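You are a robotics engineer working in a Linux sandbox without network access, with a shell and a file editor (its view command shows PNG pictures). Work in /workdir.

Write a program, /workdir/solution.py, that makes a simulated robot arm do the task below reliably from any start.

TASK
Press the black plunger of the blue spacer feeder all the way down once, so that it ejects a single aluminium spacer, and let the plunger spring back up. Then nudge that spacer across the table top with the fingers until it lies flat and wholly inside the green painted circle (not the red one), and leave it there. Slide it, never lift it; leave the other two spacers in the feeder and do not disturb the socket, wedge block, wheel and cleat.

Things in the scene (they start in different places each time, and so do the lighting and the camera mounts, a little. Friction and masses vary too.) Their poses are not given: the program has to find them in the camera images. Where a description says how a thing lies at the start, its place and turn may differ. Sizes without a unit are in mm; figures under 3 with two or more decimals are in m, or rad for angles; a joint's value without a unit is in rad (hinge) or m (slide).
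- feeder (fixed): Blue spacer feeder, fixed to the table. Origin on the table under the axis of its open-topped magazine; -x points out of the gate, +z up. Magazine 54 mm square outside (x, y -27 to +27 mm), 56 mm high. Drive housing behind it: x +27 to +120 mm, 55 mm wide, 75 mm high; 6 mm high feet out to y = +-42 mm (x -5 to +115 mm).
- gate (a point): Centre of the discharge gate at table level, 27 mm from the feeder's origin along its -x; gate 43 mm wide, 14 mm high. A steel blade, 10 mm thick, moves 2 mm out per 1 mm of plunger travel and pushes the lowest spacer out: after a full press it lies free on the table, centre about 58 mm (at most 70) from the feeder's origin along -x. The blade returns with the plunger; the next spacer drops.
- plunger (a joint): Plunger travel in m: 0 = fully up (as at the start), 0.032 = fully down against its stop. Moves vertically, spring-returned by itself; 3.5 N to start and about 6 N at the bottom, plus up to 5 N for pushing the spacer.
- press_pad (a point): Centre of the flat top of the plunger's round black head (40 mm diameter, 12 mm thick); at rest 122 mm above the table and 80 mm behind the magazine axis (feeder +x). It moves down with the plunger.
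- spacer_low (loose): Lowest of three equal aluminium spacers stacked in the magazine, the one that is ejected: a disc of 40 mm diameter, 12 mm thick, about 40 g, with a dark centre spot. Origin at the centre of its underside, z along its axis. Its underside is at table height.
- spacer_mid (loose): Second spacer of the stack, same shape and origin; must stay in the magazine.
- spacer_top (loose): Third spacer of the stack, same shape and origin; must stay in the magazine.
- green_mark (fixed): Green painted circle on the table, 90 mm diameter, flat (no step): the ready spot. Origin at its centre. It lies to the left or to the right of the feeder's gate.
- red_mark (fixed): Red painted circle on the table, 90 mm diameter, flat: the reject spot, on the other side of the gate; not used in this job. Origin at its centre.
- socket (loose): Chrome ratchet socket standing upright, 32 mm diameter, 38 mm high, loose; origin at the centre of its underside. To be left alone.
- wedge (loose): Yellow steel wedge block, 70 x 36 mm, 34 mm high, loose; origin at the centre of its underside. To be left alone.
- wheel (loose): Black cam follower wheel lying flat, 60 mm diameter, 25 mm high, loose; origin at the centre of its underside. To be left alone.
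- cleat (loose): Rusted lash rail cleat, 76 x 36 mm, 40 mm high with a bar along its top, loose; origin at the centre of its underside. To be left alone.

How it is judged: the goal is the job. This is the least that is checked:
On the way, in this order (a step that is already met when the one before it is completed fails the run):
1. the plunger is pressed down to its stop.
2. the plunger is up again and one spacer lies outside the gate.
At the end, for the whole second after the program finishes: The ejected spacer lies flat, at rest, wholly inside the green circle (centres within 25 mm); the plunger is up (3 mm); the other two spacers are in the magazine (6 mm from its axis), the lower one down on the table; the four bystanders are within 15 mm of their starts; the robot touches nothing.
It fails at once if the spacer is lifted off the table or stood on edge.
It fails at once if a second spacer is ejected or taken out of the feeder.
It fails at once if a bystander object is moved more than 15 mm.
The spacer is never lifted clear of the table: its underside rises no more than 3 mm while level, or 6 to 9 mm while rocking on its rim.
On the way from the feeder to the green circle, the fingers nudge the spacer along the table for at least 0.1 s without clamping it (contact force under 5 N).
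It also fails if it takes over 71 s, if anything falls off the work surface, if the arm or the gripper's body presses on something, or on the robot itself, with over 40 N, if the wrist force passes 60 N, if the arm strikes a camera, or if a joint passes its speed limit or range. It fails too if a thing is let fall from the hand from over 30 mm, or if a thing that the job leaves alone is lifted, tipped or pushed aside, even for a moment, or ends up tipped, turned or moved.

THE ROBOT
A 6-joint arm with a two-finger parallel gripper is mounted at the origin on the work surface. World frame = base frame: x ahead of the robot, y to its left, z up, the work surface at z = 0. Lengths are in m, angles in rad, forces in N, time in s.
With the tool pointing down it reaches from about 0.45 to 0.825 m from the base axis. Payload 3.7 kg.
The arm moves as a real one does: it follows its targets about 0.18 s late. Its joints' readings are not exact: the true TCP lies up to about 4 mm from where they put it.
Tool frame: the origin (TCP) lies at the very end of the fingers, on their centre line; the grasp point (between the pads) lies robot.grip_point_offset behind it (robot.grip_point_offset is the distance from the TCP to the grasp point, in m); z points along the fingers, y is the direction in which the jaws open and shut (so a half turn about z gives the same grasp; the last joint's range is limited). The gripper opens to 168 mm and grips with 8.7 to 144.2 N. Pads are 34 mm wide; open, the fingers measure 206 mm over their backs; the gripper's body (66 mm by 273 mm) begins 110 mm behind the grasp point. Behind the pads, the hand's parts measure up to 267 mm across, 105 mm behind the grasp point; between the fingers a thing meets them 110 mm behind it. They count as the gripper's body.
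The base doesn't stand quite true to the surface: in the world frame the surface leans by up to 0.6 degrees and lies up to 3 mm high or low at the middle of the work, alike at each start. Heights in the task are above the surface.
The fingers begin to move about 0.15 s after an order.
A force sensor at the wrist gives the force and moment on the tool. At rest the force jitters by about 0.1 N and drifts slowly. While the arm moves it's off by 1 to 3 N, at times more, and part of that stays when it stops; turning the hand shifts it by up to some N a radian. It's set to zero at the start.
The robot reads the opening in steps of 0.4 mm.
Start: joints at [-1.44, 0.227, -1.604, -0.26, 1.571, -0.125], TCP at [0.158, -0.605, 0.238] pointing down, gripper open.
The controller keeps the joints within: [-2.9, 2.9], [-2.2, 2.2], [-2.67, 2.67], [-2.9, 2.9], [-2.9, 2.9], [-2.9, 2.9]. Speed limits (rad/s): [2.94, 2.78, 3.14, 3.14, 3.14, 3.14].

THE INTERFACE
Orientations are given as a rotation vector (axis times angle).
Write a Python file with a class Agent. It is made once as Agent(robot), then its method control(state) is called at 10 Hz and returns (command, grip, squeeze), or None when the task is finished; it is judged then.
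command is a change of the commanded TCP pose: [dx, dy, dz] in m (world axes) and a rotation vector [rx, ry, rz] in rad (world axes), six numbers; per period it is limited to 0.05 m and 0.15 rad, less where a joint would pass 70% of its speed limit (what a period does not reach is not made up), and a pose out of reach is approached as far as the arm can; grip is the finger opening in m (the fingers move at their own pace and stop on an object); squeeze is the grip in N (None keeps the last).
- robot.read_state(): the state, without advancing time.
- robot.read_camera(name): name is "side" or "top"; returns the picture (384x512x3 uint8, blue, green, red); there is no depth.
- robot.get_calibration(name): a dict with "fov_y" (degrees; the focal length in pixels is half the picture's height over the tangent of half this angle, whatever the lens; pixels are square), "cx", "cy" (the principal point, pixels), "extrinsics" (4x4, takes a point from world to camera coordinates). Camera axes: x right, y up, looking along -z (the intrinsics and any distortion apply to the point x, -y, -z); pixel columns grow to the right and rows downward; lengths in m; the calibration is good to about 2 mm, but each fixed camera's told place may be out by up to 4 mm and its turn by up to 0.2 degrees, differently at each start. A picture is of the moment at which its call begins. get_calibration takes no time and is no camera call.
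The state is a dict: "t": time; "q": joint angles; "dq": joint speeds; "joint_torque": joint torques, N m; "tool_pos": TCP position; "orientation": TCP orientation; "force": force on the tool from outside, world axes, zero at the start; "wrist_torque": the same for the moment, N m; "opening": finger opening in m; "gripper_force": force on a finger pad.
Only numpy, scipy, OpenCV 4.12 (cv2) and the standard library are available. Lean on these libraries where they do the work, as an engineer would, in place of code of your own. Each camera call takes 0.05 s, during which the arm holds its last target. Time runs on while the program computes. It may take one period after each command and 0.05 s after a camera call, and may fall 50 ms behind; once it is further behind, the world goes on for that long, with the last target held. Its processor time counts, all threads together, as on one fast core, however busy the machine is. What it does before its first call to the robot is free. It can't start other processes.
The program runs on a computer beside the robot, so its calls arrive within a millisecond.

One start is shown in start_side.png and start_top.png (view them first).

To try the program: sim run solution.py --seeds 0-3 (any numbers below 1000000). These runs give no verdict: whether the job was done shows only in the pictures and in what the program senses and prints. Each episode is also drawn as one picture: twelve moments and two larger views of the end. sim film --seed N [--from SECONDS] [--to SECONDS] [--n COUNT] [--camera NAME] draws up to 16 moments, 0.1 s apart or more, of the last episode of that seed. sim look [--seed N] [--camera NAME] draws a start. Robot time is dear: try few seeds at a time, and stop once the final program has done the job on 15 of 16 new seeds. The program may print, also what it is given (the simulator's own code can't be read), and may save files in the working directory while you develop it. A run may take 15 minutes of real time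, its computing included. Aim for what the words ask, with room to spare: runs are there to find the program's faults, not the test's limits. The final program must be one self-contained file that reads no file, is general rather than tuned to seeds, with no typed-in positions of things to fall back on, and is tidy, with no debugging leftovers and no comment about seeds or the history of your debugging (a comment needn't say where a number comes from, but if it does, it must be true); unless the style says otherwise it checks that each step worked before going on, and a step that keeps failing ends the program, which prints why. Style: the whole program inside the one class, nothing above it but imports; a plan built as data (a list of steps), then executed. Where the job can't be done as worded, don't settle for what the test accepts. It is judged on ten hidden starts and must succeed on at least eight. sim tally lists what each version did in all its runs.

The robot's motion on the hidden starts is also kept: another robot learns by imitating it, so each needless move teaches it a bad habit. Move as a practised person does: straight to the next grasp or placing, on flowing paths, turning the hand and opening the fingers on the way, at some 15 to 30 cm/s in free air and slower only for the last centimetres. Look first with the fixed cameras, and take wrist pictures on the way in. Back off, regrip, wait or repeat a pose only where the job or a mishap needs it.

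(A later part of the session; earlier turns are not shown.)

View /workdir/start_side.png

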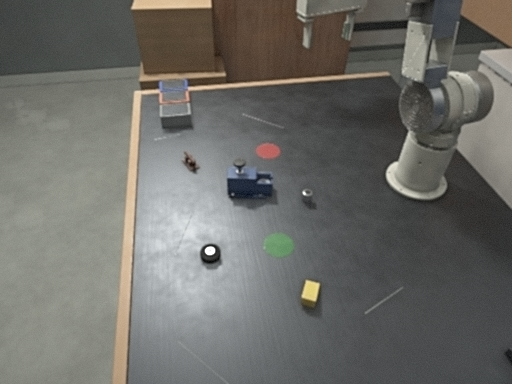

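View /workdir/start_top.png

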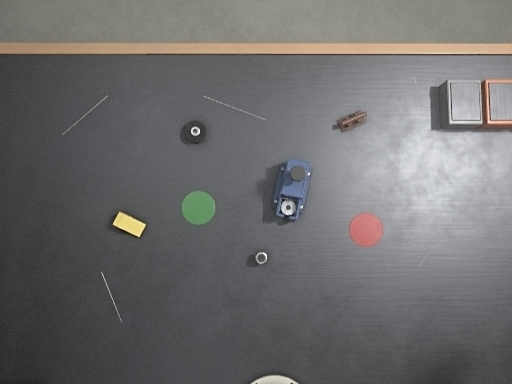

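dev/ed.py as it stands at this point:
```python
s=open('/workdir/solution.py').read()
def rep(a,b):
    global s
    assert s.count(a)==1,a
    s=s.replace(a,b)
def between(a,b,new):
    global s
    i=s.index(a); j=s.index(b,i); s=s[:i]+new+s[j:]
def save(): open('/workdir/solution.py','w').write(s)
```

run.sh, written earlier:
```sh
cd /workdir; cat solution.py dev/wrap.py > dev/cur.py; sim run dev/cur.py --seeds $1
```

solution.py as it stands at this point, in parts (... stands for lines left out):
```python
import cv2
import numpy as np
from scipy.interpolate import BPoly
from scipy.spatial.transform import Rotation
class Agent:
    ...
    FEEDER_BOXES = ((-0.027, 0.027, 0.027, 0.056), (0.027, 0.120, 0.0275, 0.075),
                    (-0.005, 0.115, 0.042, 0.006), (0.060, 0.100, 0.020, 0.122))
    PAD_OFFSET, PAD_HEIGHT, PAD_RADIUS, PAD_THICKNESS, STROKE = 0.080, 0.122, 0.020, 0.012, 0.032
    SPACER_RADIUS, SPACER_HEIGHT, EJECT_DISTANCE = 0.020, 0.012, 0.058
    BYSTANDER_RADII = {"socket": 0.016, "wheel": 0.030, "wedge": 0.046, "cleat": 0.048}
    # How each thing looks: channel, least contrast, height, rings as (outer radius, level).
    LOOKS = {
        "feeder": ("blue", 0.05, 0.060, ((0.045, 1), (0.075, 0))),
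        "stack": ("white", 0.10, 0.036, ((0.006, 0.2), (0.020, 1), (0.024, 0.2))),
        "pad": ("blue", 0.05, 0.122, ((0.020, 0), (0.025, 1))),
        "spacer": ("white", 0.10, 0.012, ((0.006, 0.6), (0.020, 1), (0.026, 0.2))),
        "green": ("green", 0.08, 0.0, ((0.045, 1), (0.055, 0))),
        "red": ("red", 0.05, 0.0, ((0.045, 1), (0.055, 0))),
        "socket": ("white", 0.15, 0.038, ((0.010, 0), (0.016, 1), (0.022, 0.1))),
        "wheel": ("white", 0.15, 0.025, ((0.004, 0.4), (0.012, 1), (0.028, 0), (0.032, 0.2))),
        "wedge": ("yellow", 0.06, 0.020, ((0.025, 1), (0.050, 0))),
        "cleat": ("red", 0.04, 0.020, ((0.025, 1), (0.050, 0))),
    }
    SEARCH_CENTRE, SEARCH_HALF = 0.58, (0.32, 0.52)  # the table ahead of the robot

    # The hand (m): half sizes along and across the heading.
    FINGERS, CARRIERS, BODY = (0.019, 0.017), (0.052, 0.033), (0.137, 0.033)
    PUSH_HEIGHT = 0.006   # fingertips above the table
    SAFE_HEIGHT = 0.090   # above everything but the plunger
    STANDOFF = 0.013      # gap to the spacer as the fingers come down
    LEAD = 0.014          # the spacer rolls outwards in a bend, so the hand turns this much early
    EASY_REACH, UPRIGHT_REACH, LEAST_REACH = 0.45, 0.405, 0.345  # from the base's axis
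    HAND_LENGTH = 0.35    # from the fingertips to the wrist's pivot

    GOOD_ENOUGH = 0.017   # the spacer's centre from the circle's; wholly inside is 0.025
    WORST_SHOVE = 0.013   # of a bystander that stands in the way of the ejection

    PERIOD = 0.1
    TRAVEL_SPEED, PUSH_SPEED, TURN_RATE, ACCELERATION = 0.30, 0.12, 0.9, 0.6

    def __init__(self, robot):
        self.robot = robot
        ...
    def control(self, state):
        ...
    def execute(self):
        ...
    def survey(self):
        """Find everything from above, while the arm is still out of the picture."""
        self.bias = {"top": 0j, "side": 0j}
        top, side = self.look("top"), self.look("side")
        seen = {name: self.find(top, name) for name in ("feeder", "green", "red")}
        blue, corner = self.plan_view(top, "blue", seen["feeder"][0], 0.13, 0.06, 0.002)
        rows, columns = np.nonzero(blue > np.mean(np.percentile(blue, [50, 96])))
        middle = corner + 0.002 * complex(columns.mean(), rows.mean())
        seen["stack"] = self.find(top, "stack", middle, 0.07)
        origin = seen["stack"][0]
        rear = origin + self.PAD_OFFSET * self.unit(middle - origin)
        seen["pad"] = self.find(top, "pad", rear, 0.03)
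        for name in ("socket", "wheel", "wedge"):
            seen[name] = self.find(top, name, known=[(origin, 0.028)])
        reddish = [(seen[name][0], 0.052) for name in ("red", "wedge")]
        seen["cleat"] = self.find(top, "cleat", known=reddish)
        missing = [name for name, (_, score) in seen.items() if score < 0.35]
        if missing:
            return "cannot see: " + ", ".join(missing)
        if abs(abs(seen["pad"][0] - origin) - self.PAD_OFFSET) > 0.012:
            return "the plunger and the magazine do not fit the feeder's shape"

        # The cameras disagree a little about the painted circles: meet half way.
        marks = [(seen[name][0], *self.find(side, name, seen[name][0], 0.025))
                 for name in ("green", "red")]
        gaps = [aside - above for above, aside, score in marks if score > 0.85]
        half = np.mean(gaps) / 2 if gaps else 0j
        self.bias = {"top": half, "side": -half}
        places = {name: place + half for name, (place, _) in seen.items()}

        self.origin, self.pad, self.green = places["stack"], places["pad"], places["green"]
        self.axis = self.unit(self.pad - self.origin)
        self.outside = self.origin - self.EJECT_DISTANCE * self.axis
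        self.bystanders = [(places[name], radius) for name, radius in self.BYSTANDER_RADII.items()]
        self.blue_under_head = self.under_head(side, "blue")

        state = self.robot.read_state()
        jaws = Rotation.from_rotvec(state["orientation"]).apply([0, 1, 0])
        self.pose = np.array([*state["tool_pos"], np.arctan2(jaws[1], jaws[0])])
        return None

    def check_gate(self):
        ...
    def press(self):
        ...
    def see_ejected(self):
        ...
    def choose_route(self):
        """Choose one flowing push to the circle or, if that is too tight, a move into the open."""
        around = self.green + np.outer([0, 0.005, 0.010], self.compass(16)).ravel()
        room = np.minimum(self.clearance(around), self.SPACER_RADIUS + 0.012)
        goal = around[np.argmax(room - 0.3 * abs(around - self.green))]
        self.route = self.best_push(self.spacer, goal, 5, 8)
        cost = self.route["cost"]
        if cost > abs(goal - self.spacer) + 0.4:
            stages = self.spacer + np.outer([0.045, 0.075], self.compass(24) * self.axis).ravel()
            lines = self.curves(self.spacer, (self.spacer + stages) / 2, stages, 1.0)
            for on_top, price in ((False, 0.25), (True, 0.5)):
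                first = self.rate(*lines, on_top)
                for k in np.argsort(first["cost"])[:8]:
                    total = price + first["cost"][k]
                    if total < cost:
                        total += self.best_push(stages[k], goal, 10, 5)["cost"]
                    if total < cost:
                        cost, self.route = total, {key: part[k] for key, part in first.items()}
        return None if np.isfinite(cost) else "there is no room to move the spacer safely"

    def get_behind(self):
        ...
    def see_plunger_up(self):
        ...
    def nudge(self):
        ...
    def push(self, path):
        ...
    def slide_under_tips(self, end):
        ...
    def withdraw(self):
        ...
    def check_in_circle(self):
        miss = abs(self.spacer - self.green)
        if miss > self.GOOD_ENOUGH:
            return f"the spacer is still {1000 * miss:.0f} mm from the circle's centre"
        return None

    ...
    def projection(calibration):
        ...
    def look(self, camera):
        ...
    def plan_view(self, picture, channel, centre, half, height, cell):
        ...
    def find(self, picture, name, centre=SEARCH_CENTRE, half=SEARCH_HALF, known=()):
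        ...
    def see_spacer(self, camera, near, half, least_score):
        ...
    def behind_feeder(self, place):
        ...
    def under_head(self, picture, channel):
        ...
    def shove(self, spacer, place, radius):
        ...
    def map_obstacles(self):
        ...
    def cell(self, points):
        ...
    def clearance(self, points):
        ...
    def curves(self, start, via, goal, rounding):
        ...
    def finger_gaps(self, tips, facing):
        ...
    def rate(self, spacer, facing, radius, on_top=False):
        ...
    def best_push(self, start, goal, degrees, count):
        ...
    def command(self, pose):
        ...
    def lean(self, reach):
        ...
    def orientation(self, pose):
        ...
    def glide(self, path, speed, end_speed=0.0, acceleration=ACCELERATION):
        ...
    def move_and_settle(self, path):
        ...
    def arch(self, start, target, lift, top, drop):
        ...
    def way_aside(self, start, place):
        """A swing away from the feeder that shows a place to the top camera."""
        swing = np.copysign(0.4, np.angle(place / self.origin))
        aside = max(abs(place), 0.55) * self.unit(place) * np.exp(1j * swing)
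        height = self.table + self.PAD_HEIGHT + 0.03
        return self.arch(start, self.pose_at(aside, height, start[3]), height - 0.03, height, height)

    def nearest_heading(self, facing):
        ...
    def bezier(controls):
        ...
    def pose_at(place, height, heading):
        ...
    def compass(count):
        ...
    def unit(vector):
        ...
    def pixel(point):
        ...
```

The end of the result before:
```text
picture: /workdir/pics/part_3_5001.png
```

```bash
cd /workdir; f=$(sim look --seed 5001 --camera top | sed 's/picture: //'); cp $f dev/looks/top_5001.png; python3 dev/off.py 5001 5002 | head -1; python3 -c "
import cv2,numpy as np
a=cv2.imread('pics/film_40_5001.png')[915:995,880:960]; a=np.clip(a*1.6,0,255).astype(np.uint8)
b=cv2.imread('dev/looks/plan_5001.png')[140:400,130:390]
cv2.imwrite('dev/z.png',np.hstack([cv2.resize(x,(720,720),interpolation=cv2.INTER_CUBIC) for x in(a,b)]))"
```

View /workdir/dev/z.png

```text
5001 100ms turn -87 reach 434 hand 15 disc 5 (16ms)
```

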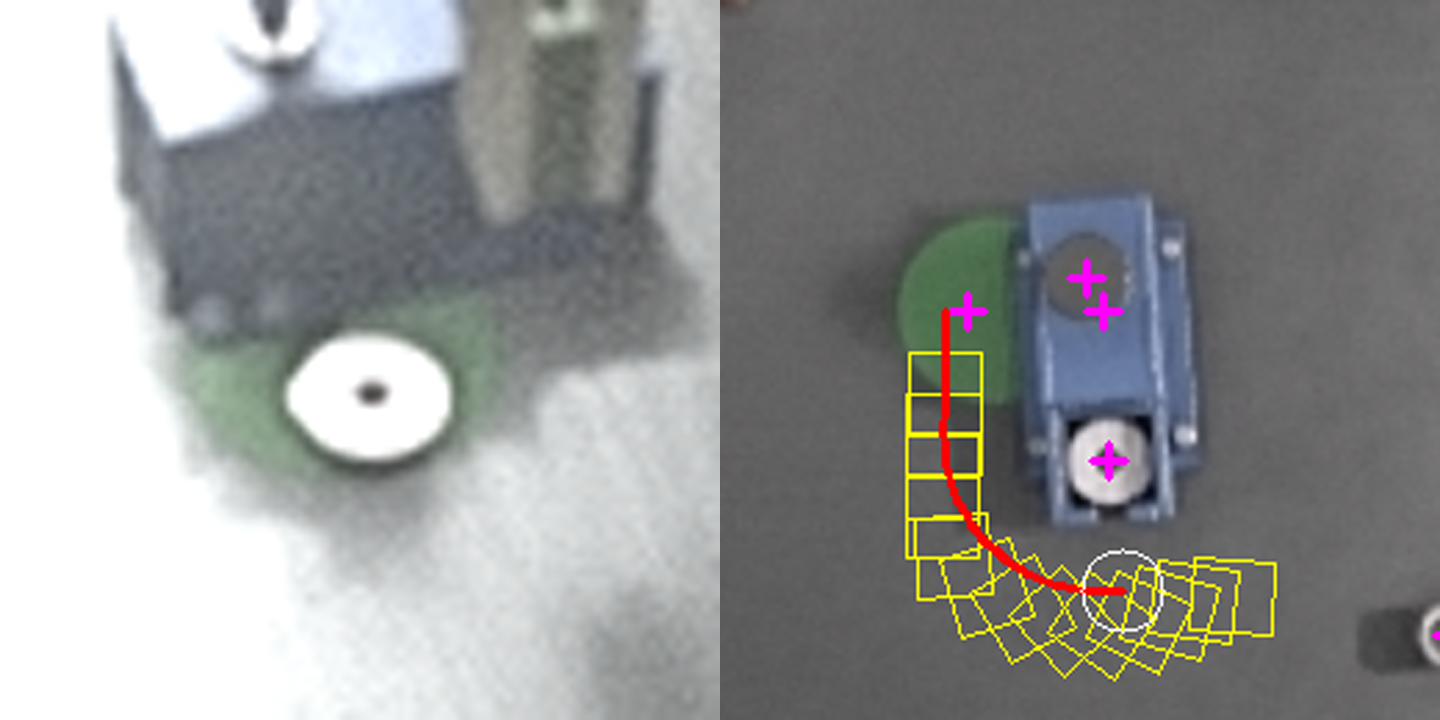

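```bash
cd /workdir/dev; python3 - <<'E'
from ed import *
rep('''        "red": ("red", 0.05''','''        "green rim": ("green", 0.01, 0.0, ((0.039, 0), (0.045, 1), (0.050, -1), (0.053, 0))),
        "red": ("red", 0.05''')
between("        # The cameras disagree","        half = np.mean(gaps)",'''        # The cameras disagree a little about the painted circles they see whole: meet half way.
        marks = [(*seen[name], *self.find(side, name, seen[name][0], 0.025))
                 for name in ("green", "red")]
        gaps = [aside - above for above, score, aside, side_score in marks
                if min(score, side_score) > 0.9]
''')
rep('''        self.origin, self.pad, self.green = places["stack"], places["pad"], places["green"]
''','''        # The feeder may cover part of the green circle; what is left of the rim gives its centre.
        self.green = self.find(top, "green rim", places["green"], 0.025)[0]
        self.origin, self.pad = places["stack"], places["pad"]
''')
between("        around = self.green + np.outer","        self.route = self.best_push(self.spacer",'''        offsets = np.outer(np.arange(0, self.INSIDE, 0.002), self.compass(24) * self.axis).ravel()
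        room = np.minimum(self.clearance(self.green + offsets) - self.SPACER_RADIUS, 0.012)
        margin = np.minimum(room, 0.55 * (self.INSIDE - abs(offsets)))
        goal = self.goal = self.green + offsets[np.argmax(margin - 0.1 * abs(offsets))]
''')
rep("    GOOD_ENOUGH = 0.017   # the spacer's centre from the circle's; wholly inside is 0.025\n","    INSIDE = 0.025        # the spacer is wholly inside the circle with their centres this close\n")
rep('''        miss = abs(self.spacer - self.green)
        if miss > self.GOOD_ENOUGH:
''','''        miss = abs(self.spacer - self.green)
        if miss > max(0.7 * self.INSIDE, (abs(self.goal - self.green) + self.INSIDE) / 2):
''')
rep('''        return self.arch(start, self.pose_at(aside, height, start[3]), height - 0.03, height, height)
''','''        target = self.pose_at(aside, height, start[3])
        return self.arch(start, target, height - 0.03, height, height)
''')
save()
E
cd ..; cat > dev/gr.py <<'E'
import sys; sys.argv=['',0,1]
exec(open('dev/off.py').read().split('ims=[]')[0])
R=[]
for i in list(range(360))+[5001]:
    a=A(Rb(i)); a.sc={}; f=a.survey(); g=(a.green-a.origin)/a.axis*1e3
    R.append([i,a.sc['green'][1],a.sc['green rim'][1],abs(a.sc['green'][0]-a.green)*1e3,g.real,g.imag,a.sc['red'][1]])
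R=np.array(R); np.set_printoptions(precision=2,suppress=True)
print(R[np.argsort(-R[:,3])[:8]]); print(np.median(R[:,3]),R[:,2].min(),(R[:,6]<.9).sum())
for f in sorted(glob.glob('dev/log_*')):
    print([round(x[4],2) for x in pickle.load(open(f,'rb'))['finds'] if x[1]=='side' and x[2] in('green','red')],end=' ')
E
python3 dev/gr.py; echo; python3 dev/off.py 5001 5002 | head -1;  sh dev/run.sh 5001; python3 -c "
import cv2,numpy as np,glob,os
a=cv2.imread(max(glob.glob('pics/film_*_5001.png'),key=os.path.getmtime))[915:995,880:960]; a=np.clip(a*1.6,0,255).astype(np.uint8)
b=cv2.imread('dev/looks/plan_5001.png')[140:400,130:390]
cv2.imwrite('dev/z.png',np.hstack([cv2.resize(x,(720,720),interpolation=cv2.INTER_CUBIC) for x in(a,b)]))"
```

View /workdir/dev/z.png

```text
[[5001.      0.73    0.16    8.73   78.93   53.36    0.97]
 [ 154.      0.95    0.24    4.    -56.93  259.06    0.97]
 [ 328.      0.95    0.23    3.91  -61.25  257.58    0.96]
 [ 231.      0.95    0.24    3.86  -31.06 -290.41    0.97]
 [  72.      0.95    0.24    3.68  -84.74  -90.43    0.96]
 [ 330.      0.95    0.24    3.64 -113.83  239.42    0.97]
 [ 115.      0.95    0.24    3.58 -100.14 -151.69    0.96]
 [  59.      0.95    0.24    3.58 -106.77 -309.87    0.96]]
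1.4764823060233259 0.15618249773979187 5
[0.87, 0.93] [0.93, 0.86] [0.91, 0.85] [0.86, 0.79] [0.94, 0.84] [0.89, 0.92] [0.95, 0.93] [0.93, 0.95] [0.92, 0.94] [0.8, 0.94] [-0.0, 0.95] [0.94, 0.91] [0.95, 0.9] [0.79, 0.93] [0.93, 0.9] [-0.0, 0.95] [0.95, 0.88] [0.94, 0.86] [0.92, 0.87] 
5001 119ms turn -98 reach 435 hand 15 disc 4 (24ms)
seed 5001: ran (13.2 s, 0.05 s of it while the program computed)
  peaks (forces smoothed over 0.04 s; joint_speed as a share of its limit): {'wrist_N': 27.77, 'joint_speed': 0.37}
  printed:
    survey blue 0.020
    see spacer side score 0.93 in feeder frame (-56.7-0.1j) off expected (1.3+0j)
    route len 188 turn -99 reach 416 top 0 handgap 15
    plunger up blue 0.020
    plunger up white 0.578
    withdraw side score 0.97 in feeder frame (81.4+73.3j) off expected 4.7j
    Done: the spacer lies 17 mm from the centre of the green circle.
    survey 0.0, gate clear 0.0, press 0.0, see spacer 6.0, route 6.0, get behind 6.0, plunger up 7.9, nudge 7.9, withdraw 10.9, in circle 11.8
    table -2.5 at (0.552+0.125j) bias (-1.7+3.4j) padlen 79.3
    max force {'press': 21.5, 'get behind': 28.0, 'nudge': 2.6, 'withdraw': 3.1, 'in circle': 0.9}
seed 5001 drawn, picture: /workdir/pics/film_41_5001.png
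1 run
```

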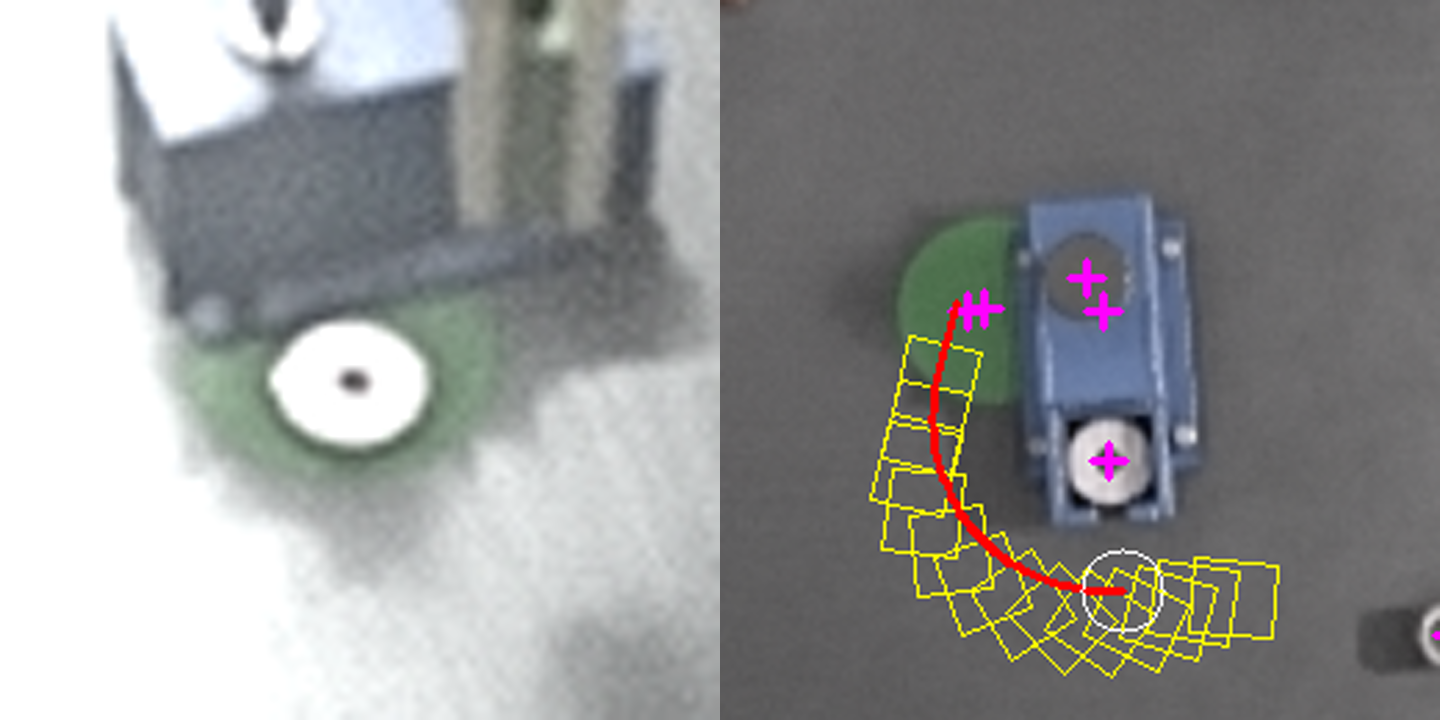

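```bash
cd /workdir/dev; python3 - <<'E'
from ed import *
rep("if min(score, side_score) > 0.9]","if score > self.WHOLE and side_score > 0.85]")
between("        # The feeder may cover part","        self.axis = self.unit",'''        self.origin, self.pad, self.green = places["stack"], places["pad"], places["green"]
        if seen["green"][1] < self.WHOLE:  # partly under the feeder: only its rim tells its centre
            self.green = self.find(top, "green rim", self.green, 0.025)[0]
''')
rep("    SEARCH_CENTRE, SEARCH_HALF =","    WHOLE = 0.93  # the score of a painted circle that nothing covers, seen from above\n    SEARCH_CENTRE, SEARCH_HALF =")
save()
E
cd ..; awk 'length>100{print NR": "$0}' solution.py; python3 dev/off.py 0 360 > dev/off.txt; grep -c turn dev/off.txt; grep "NONE\|cannot" dev/off.txt; python3 dev/off.py 5001 5002 | head -1; sim run solution.py --seeds 6000-6007 | grep -v "printed\|drawn"
```

```text
360
5001 96ms turn -98 reach 435 hand 15 disc 4 (15ms)
seed 6000: ran (12.55 s)
  peaks (forces smoothed over 0.04 s; joint_speed as a share of its limit): {'wrist_N': 22.87, 'joint_speed': 0.28}
    Done: the spacer lies 2 mm from the centre of the green circle.
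seed 6001: ran (16.2 s)
  peaks (forces smoothed over 0.04 s; joint_speed as a share of its limit): {'wrist_N': 16.6, 'joint_speed': 0.33}
    Step 'in circle': the spacer is still 79 mm from the circle's centre; going on from 'route'.
    Done: the spacer lies 4 mm from the centre of the green circle.
seed 6002: ran (12.15 s)
  peaks (forces smoothed over 0.04 s; joint_speed as a share of its limit): {'wrist_N': 19.05, 'joint_speed': 0.31}
    Done: the spacer lies 3 mm from the centre of the green circle.
seed 6003: ran (12.9 s, 0.05 s of it while the program computed)
  peaks (forces smoothed over 0.04 s; joint_speed as a share of its limit): {'wrist_N': 18.75, 'joint_speed': 0.24}
    Done: the spacer lies 3 mm from the centre of the green circle.
seed 6004: ran (11.75 s)
  peaks (forces smoothed over 0.04 s; joint_speed as a share of its limit): {'wrist_N': 27.37, 'joint_speed': 0.31}
    Done: the spacer lies 2 mm from the centre of the green circle.
seed 6005: ran (12.75 s)
  peaks (forces smoothed over 0.04 s; joint_speed as a share of its limit): {'wrist_N': 19.1, 'joint_speed': 0.28}
    Done: the spacer lies 2 mm from the centre of the green circle.
seed 6006: ran (15.95 s)
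  peaks (forces smoothed over 0.04 s; joint_speed as a share of its limit): {'wrist_N': 24.62, 'joint_speed': 0.33}
    Done: the spacer lies 3 mm from the centre of the green circle.
seed 6007: ran (12.45 s)
  peaks (forces smoothed over 0.04 s; joint_speed as a share of its limit): {'wrist_N': 25.99, 'joint_speed': 0.3}
    Done: the spacer lies 3 mm from the centre of the green circle.
8 run
Traceback (most recent call last):
  File "/workdir/dev/off.py", line 39, in <module>
    print(list(a.sc)); S=np.array(S); print(S.min(0).round(2), [seeds[k] for k in S.argmin(0)])
                         ~~~~~~~~^^^
ValueError: setting an array element with a sequence. The requested array has an inhomogeneous shape after 1 dimensions. The detected shape was (360,) + inhomogeneous part.
```

```bash
cd /workdir; sim run solution.py --seeds 6008-6015 | grep -v "printed\|drawn"; sim tally | tail -2; python3 -c "
import cv2,numpy as np,glob
for k in (0,1):
  T=[]
  for s in range(6000+8*k,6008+8*k):
    m=cv2.imread(glob.glob('pics/film_*_%d.png'%s)[0]); t=np.hstack([m[790:1050,130:480],m[810:1070,780:1060]]); t=cv2.resize(t,None,fx=1.55,fy=1.55,interpolation=cv2.INTER_CUBIC); cv2.putText(t,str(s),(5,25),0,.8,(0,255,255),2); T.append(t)
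  cv2.imwrite('dev/m%d.png'%k,np.vstack([np.hstack(T[i:i+2]) for i in range(0,8,2)]))"
```

View /workdir/dev/m0.png

View /workdir/dev/m1.png

```text
seed 6008: ran (12.35 s)
  peaks (forces smoothed over 0.04 s; joint_speed as a share of its limit): {'wrist_N': 23.33, 'joint_speed': 0.28}
    Done: the spacer lies 3 mm from the centre of the green circle.
seed 6009: ran (11.95 s)
  peaks (forces smoothed over 0.04 s; joint_speed as a share of its limit): {'wrist_N': 18.62, 'joint_speed': 0.28}
    Done: the spacer lies 2 mm from the centre of the green circle.
seed 6010: ran (12.25 s)
  peaks (forces smoothed over 0.04 s; joint_speed as a share of its limit): {'wrist_N': 23.35, 'joint_speed': 0.3}
    Done: the spacer lies 3 mm from the centre of the green circle.
seed 6011: ran (13.01 s, 0.16 s of it while the program computed)
  peaks (forces smoothed over 0.04 s; joint_speed as a share of its limit): {'wrist_N': 22.85, 'joint_speed': 0.32}
    Done: the spacer lies 2 mm from the centre of the green circle.
seed 6012: ran (15.75 s)
  peaks (forces smoothed over 0.04 s; joint_speed as a share of its limit): {'wrist_N': 18.94, 'joint_speed': 0.24}
    Done: the spacer lies 2 mm from the centre of the green circle.
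seed 6013: ran (11.75 s)
  peaks (forces smoothed over 0.04 s; joint_speed as a share of its limit): {'wrist_N': 21.05, 'joint_speed': 0.31}
    Done: the spacer lies 2 mm from the centre of the green circle.
seed 6014: ran (13.55 s)
  peaks (forces smoothed over 0.04 s; joint_speed as a share of its limit): {'wrist_N': 17.71, 'joint_speed': 0.26}
    Done: the spacer lies 13 mm from the centre of the green circle.
seed 6015: ran (12.9 s, 0.05 s of it while the program computed)
  peaks (forces smoothed over 0.04 s; joint_speed as a share of its limit): {'wrist_N': 19.38, 'joint_speed': 0.29}
    Done: the spacer lies 5 mm from the centre of the green circle.
8 run
version 13, dev/cur.py: 1 runs, on seeds 5001; peak wrist force 28 N, highest fall 2 mm, largest shift of a thing to be left alone 0 mm
version 14, solution.py as it stands: 16 runs, on seeds 6000-6015; peak wrist force 27 N, highest fall 3 mm, largest shift of a thing to be left alone 0 mm
```

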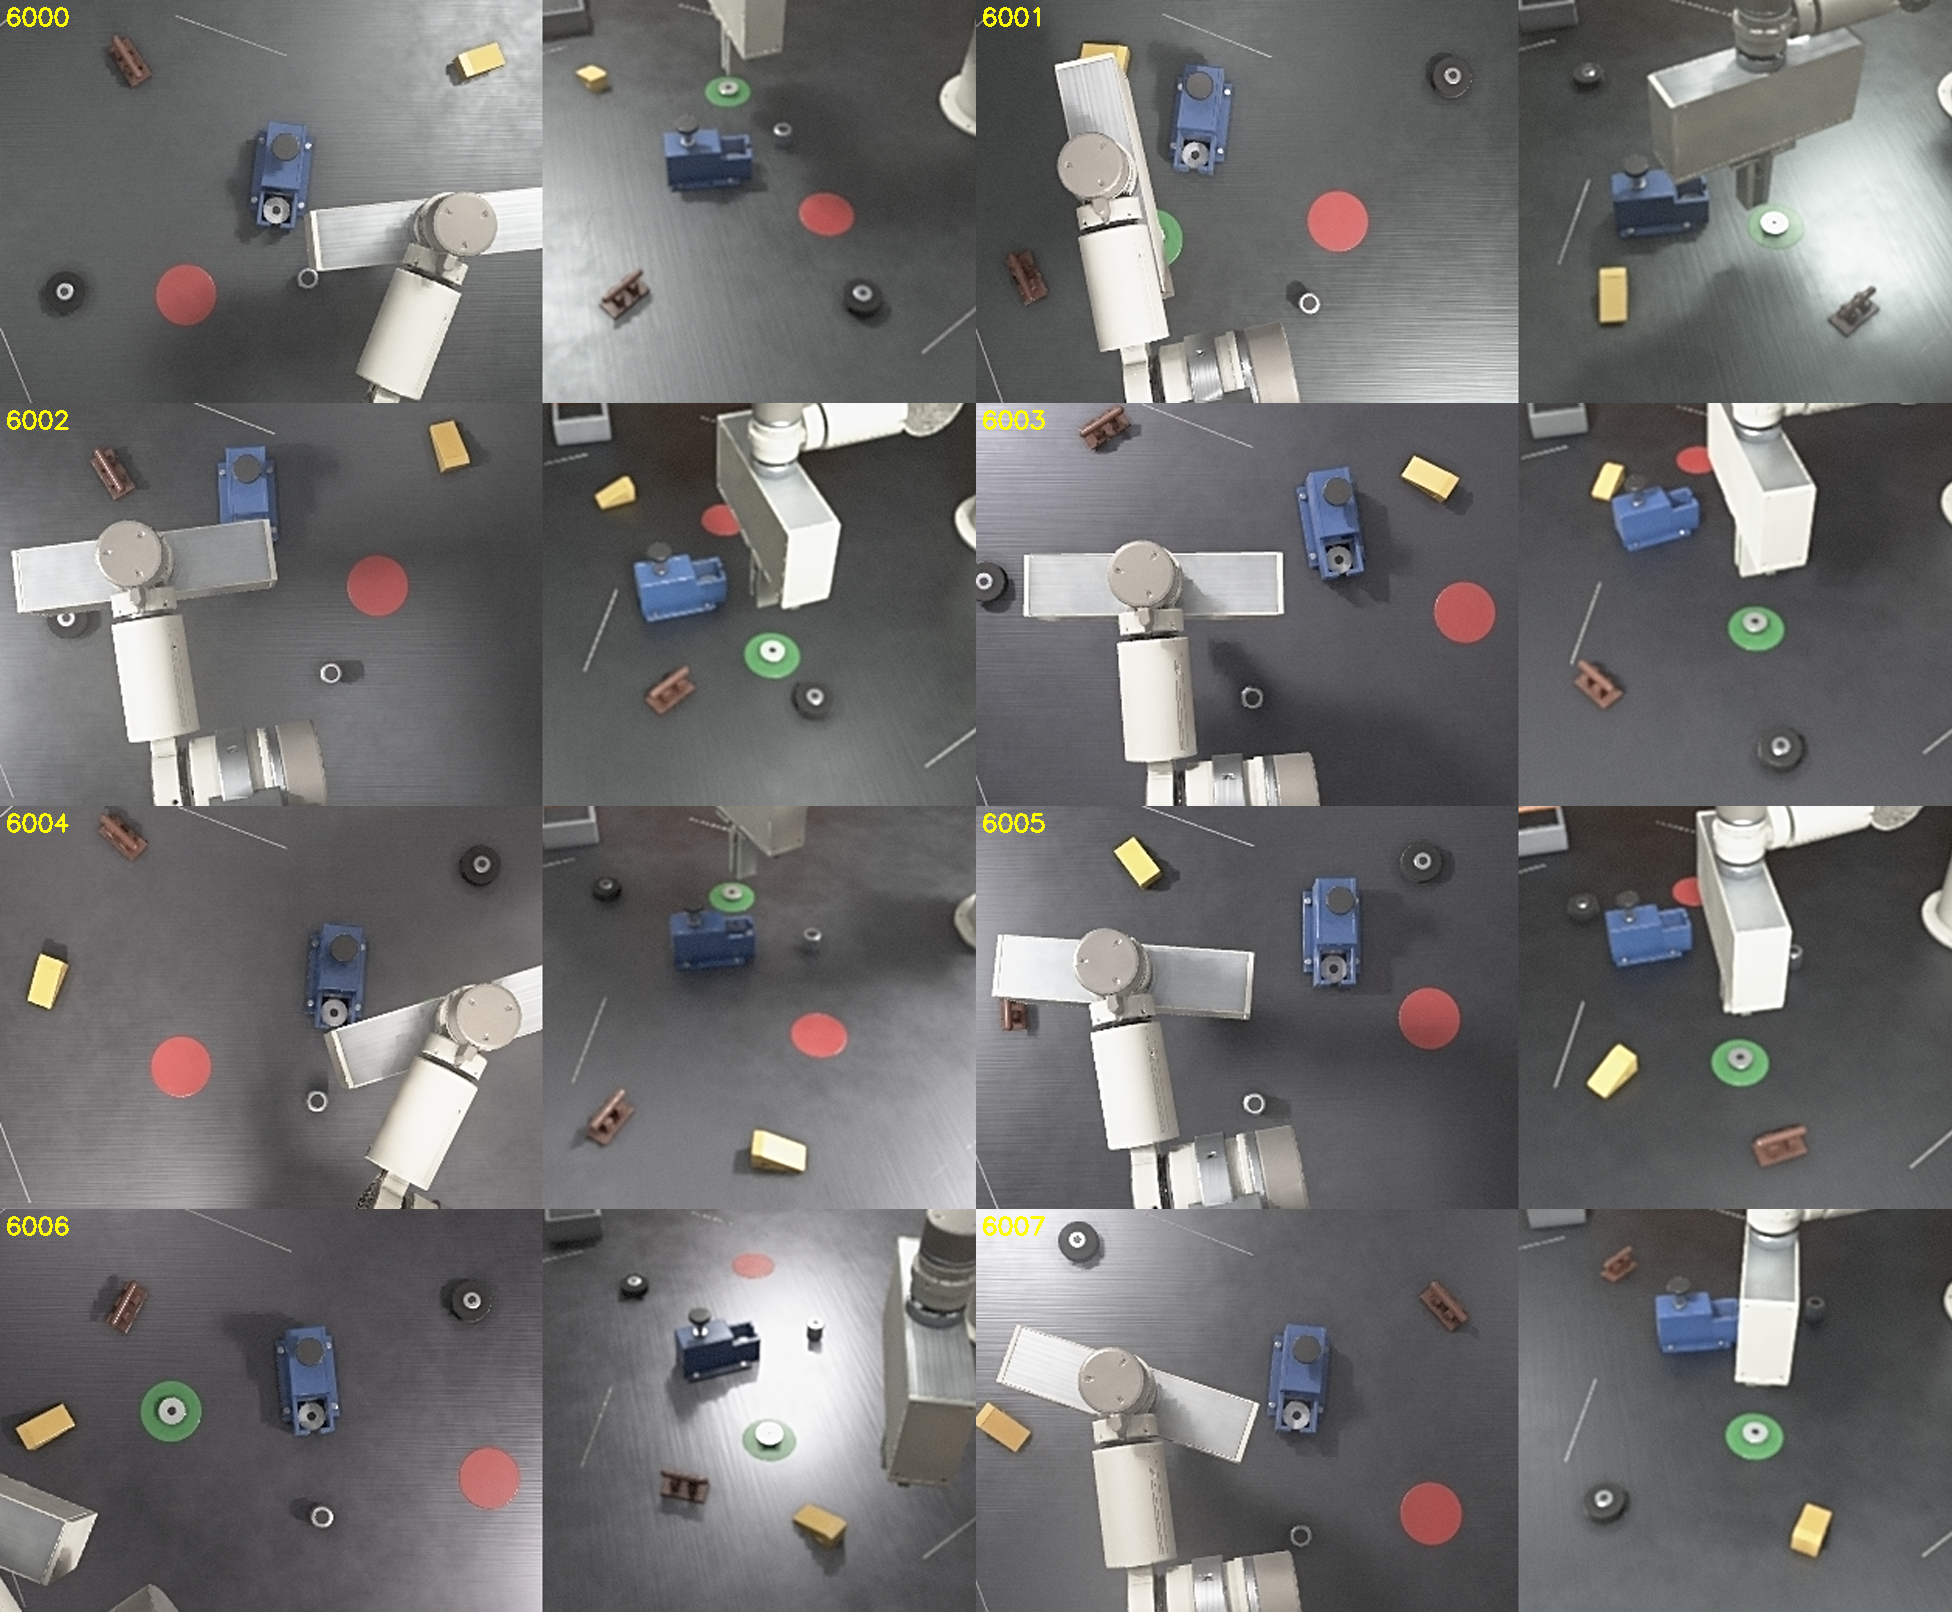

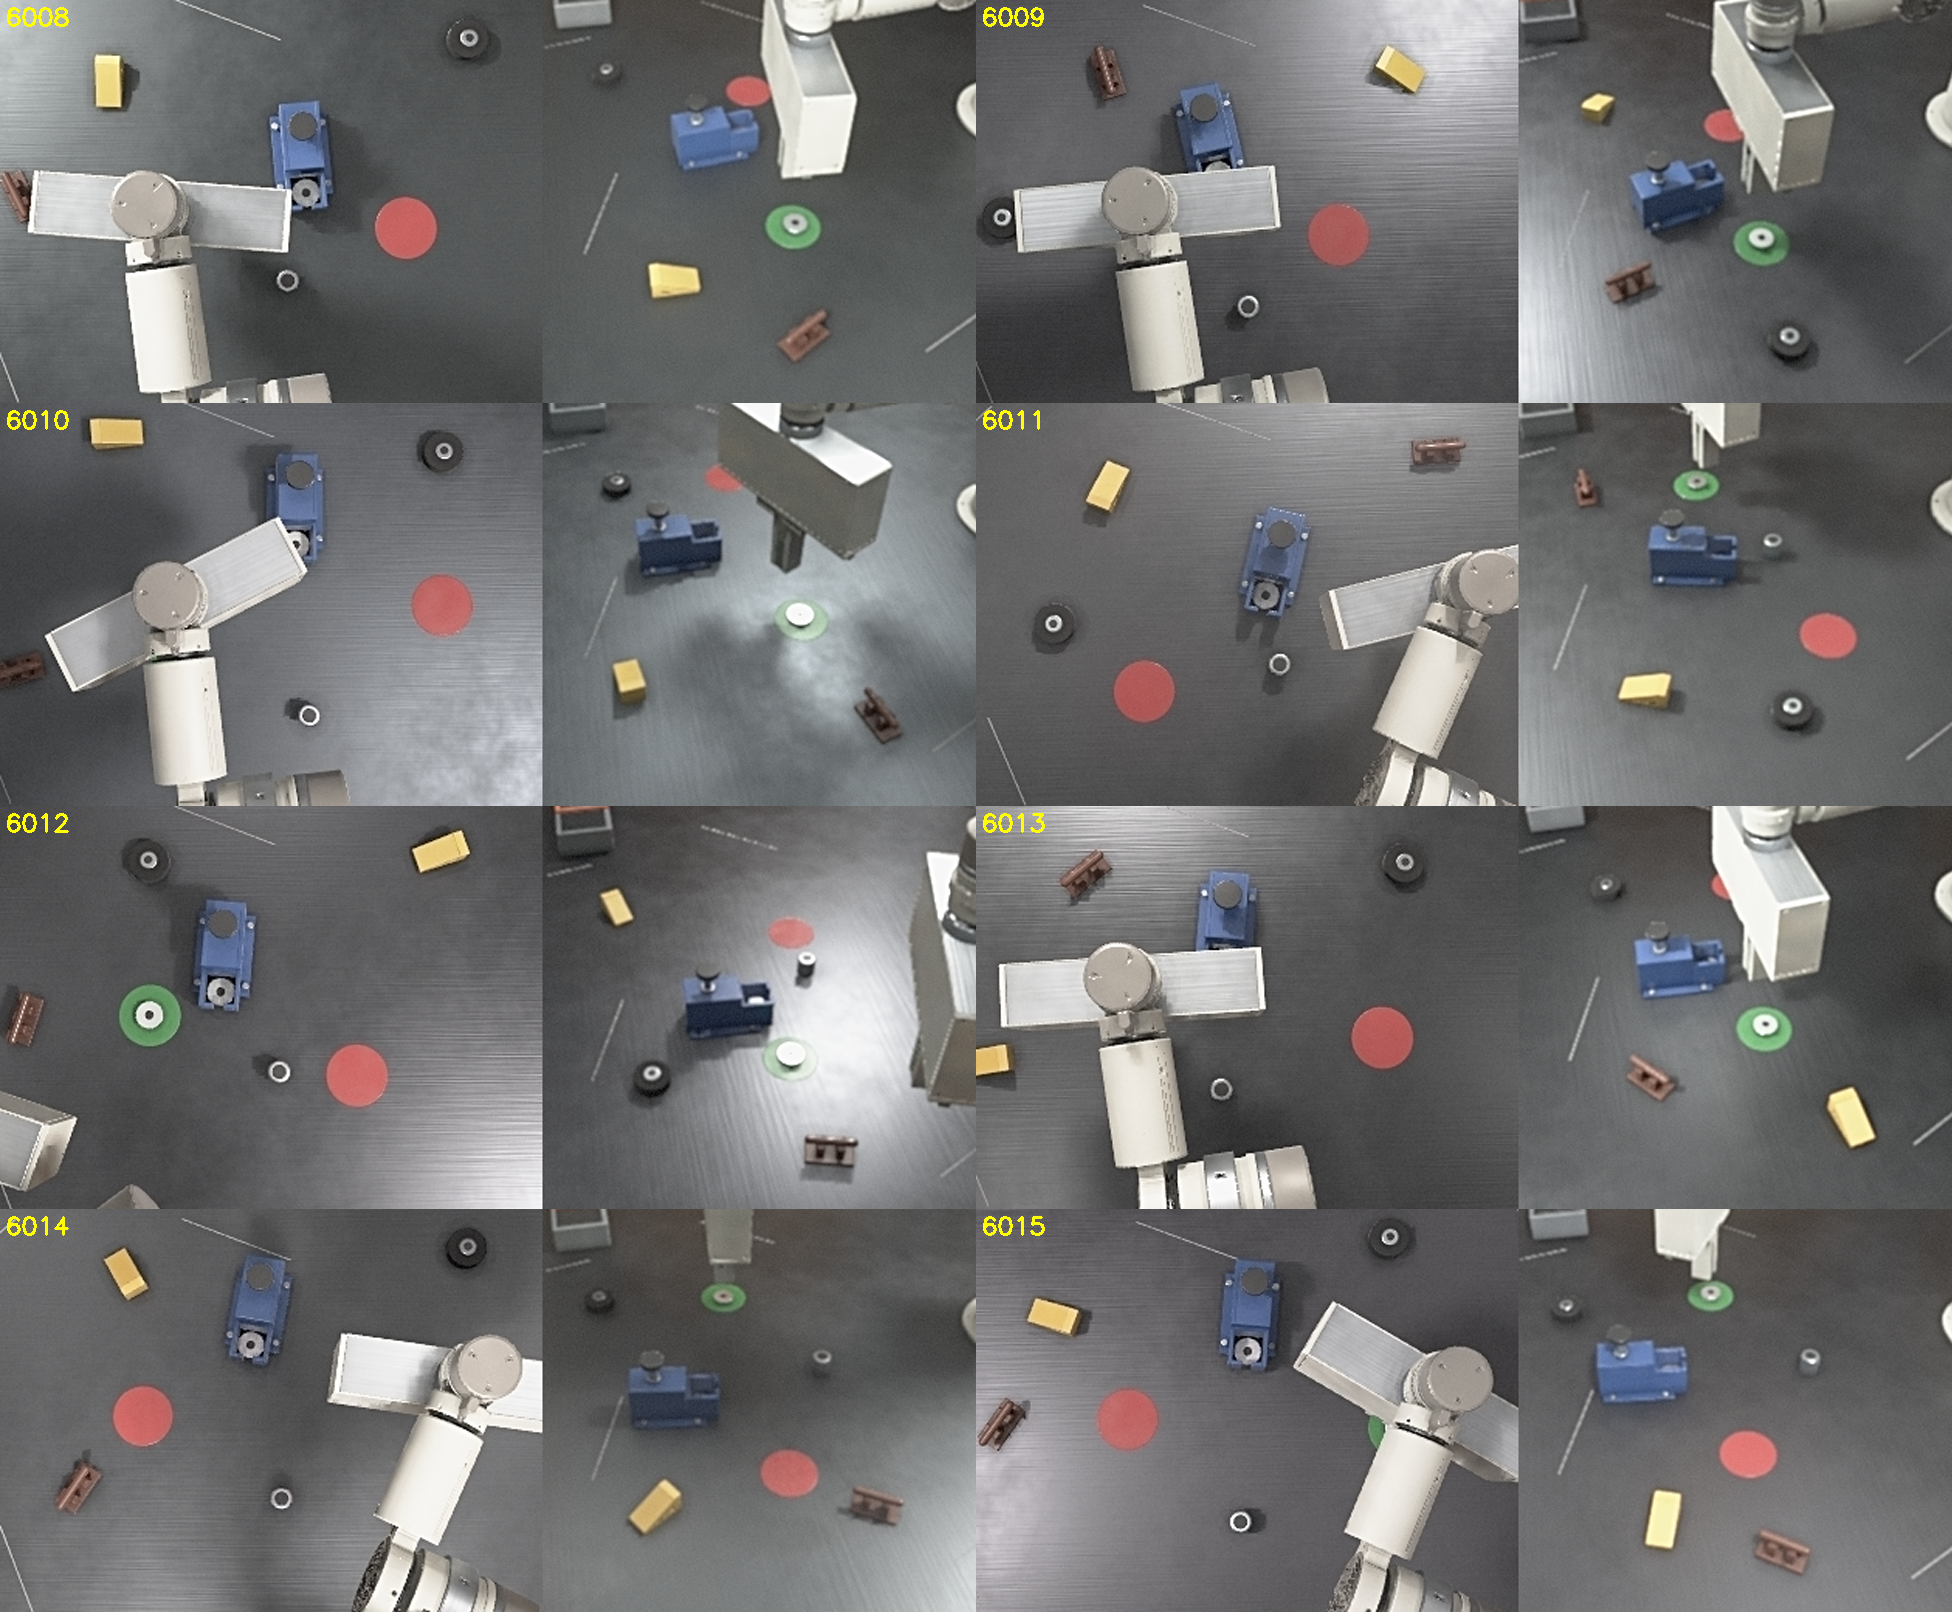

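```bash
cd /workdir; sim run solution.py --seeds 355 | grep -v printed; sim run solution.py --seeds 212 | grep -v printed; sim tally | tail -1; cp $(ls -t pics/film_*_355.png | head -1) dev/z.png; grep -n "print(\|open(" solution.py; head -8 solution.py
```

View /workdir/dev/z.png

```text
seed 355: ran (20.0 s)
  peaks (forces smoothed over 0.04 s; joint_speed as a share of its limit): {'wrist_N': 25.72, 'joint_speed': 0.37}
    Step 'in circle': the spacer is still 150 mm from the circle's centre; going on from 'route'.
    Done: the spacer lies 3 mm from the centre of the green circle.
seed 355 drawn, picture: /workdir/pics/film_58_355.png
1 run
seed 212: ran (1.4 s)
  peaks (forces smoothed over 0.04 s; joint_speed as a share of its limit): {'wrist_N': 0.03, 'joint_speed': 0.0}
    Stopped at step 'gate clear': ejecting a spacer would shove a bystander by some 15 mm.
1 run
version 14, solution.py as it stands: 18 runs, on seeds 212,355,6000-6015; peak wrist force 27 N, highest fall 3 mm, largest shift of a thing to be left alone 0 mm
97:                print(f"Stopped at step '{step['name']}': {fault}.")
99:            print(f"Step '{step['name']}': {fault}; going on from '{step['redo']}'.")
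101:        print(f"Done: the spacer lies {1000 * abs(self.spacer - self.green):.0f} mm "
156:            print(f"Warning: the ejected spacer will shift a bystander by {1000 * shove:.0f} mm.")
import cv2
import numpy as np
from scipy.interpolate import BPoly
from scipy.spatial.transform import Rotation


class Agent:
    """Ejects one spacer from the feeder and nudges it into the green circle.
```

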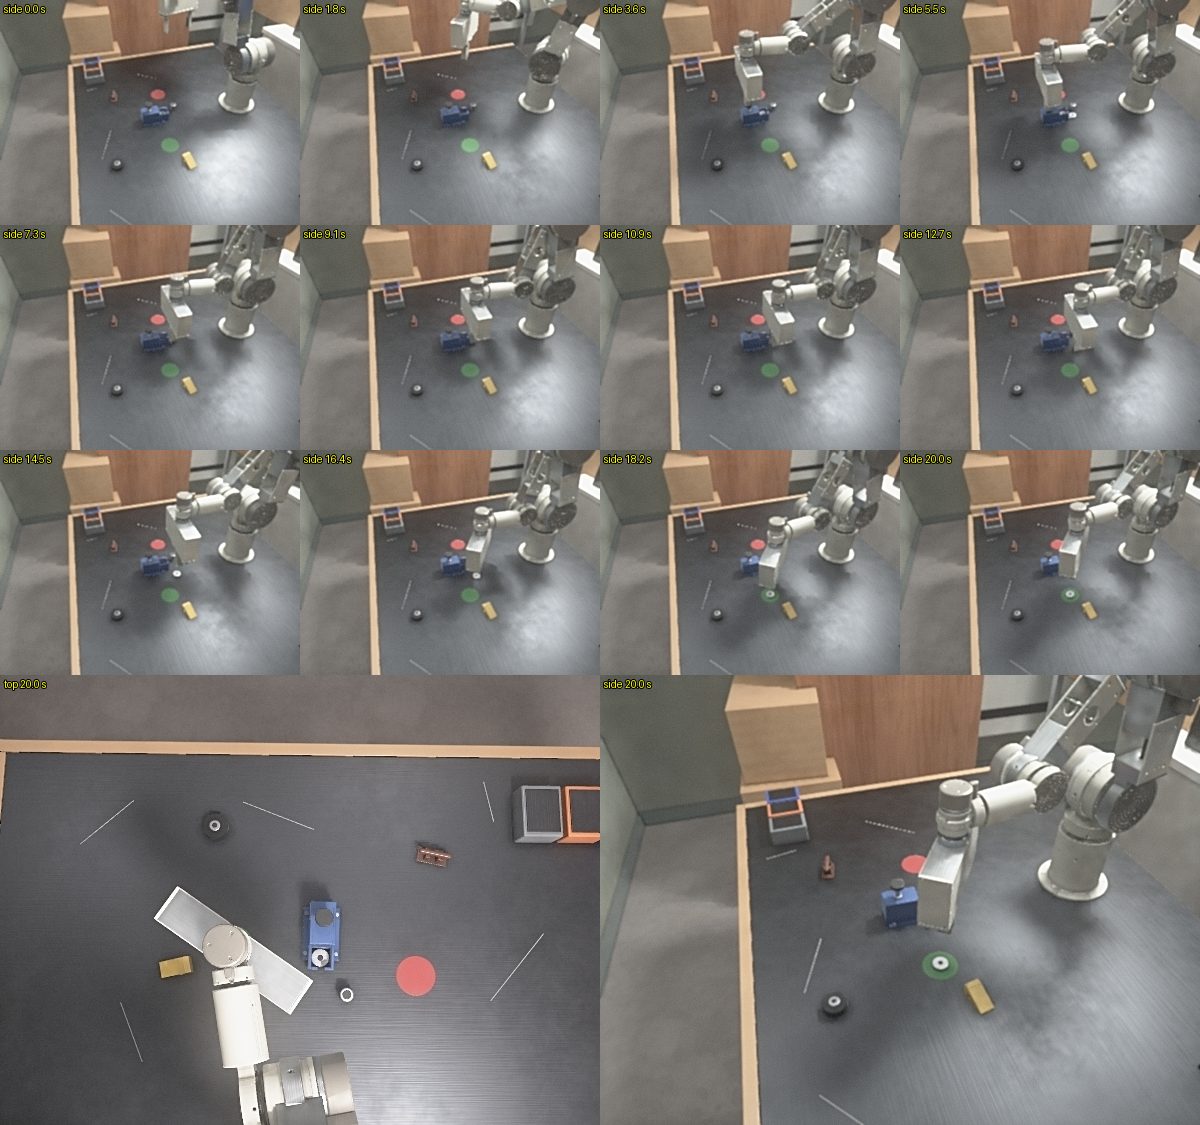

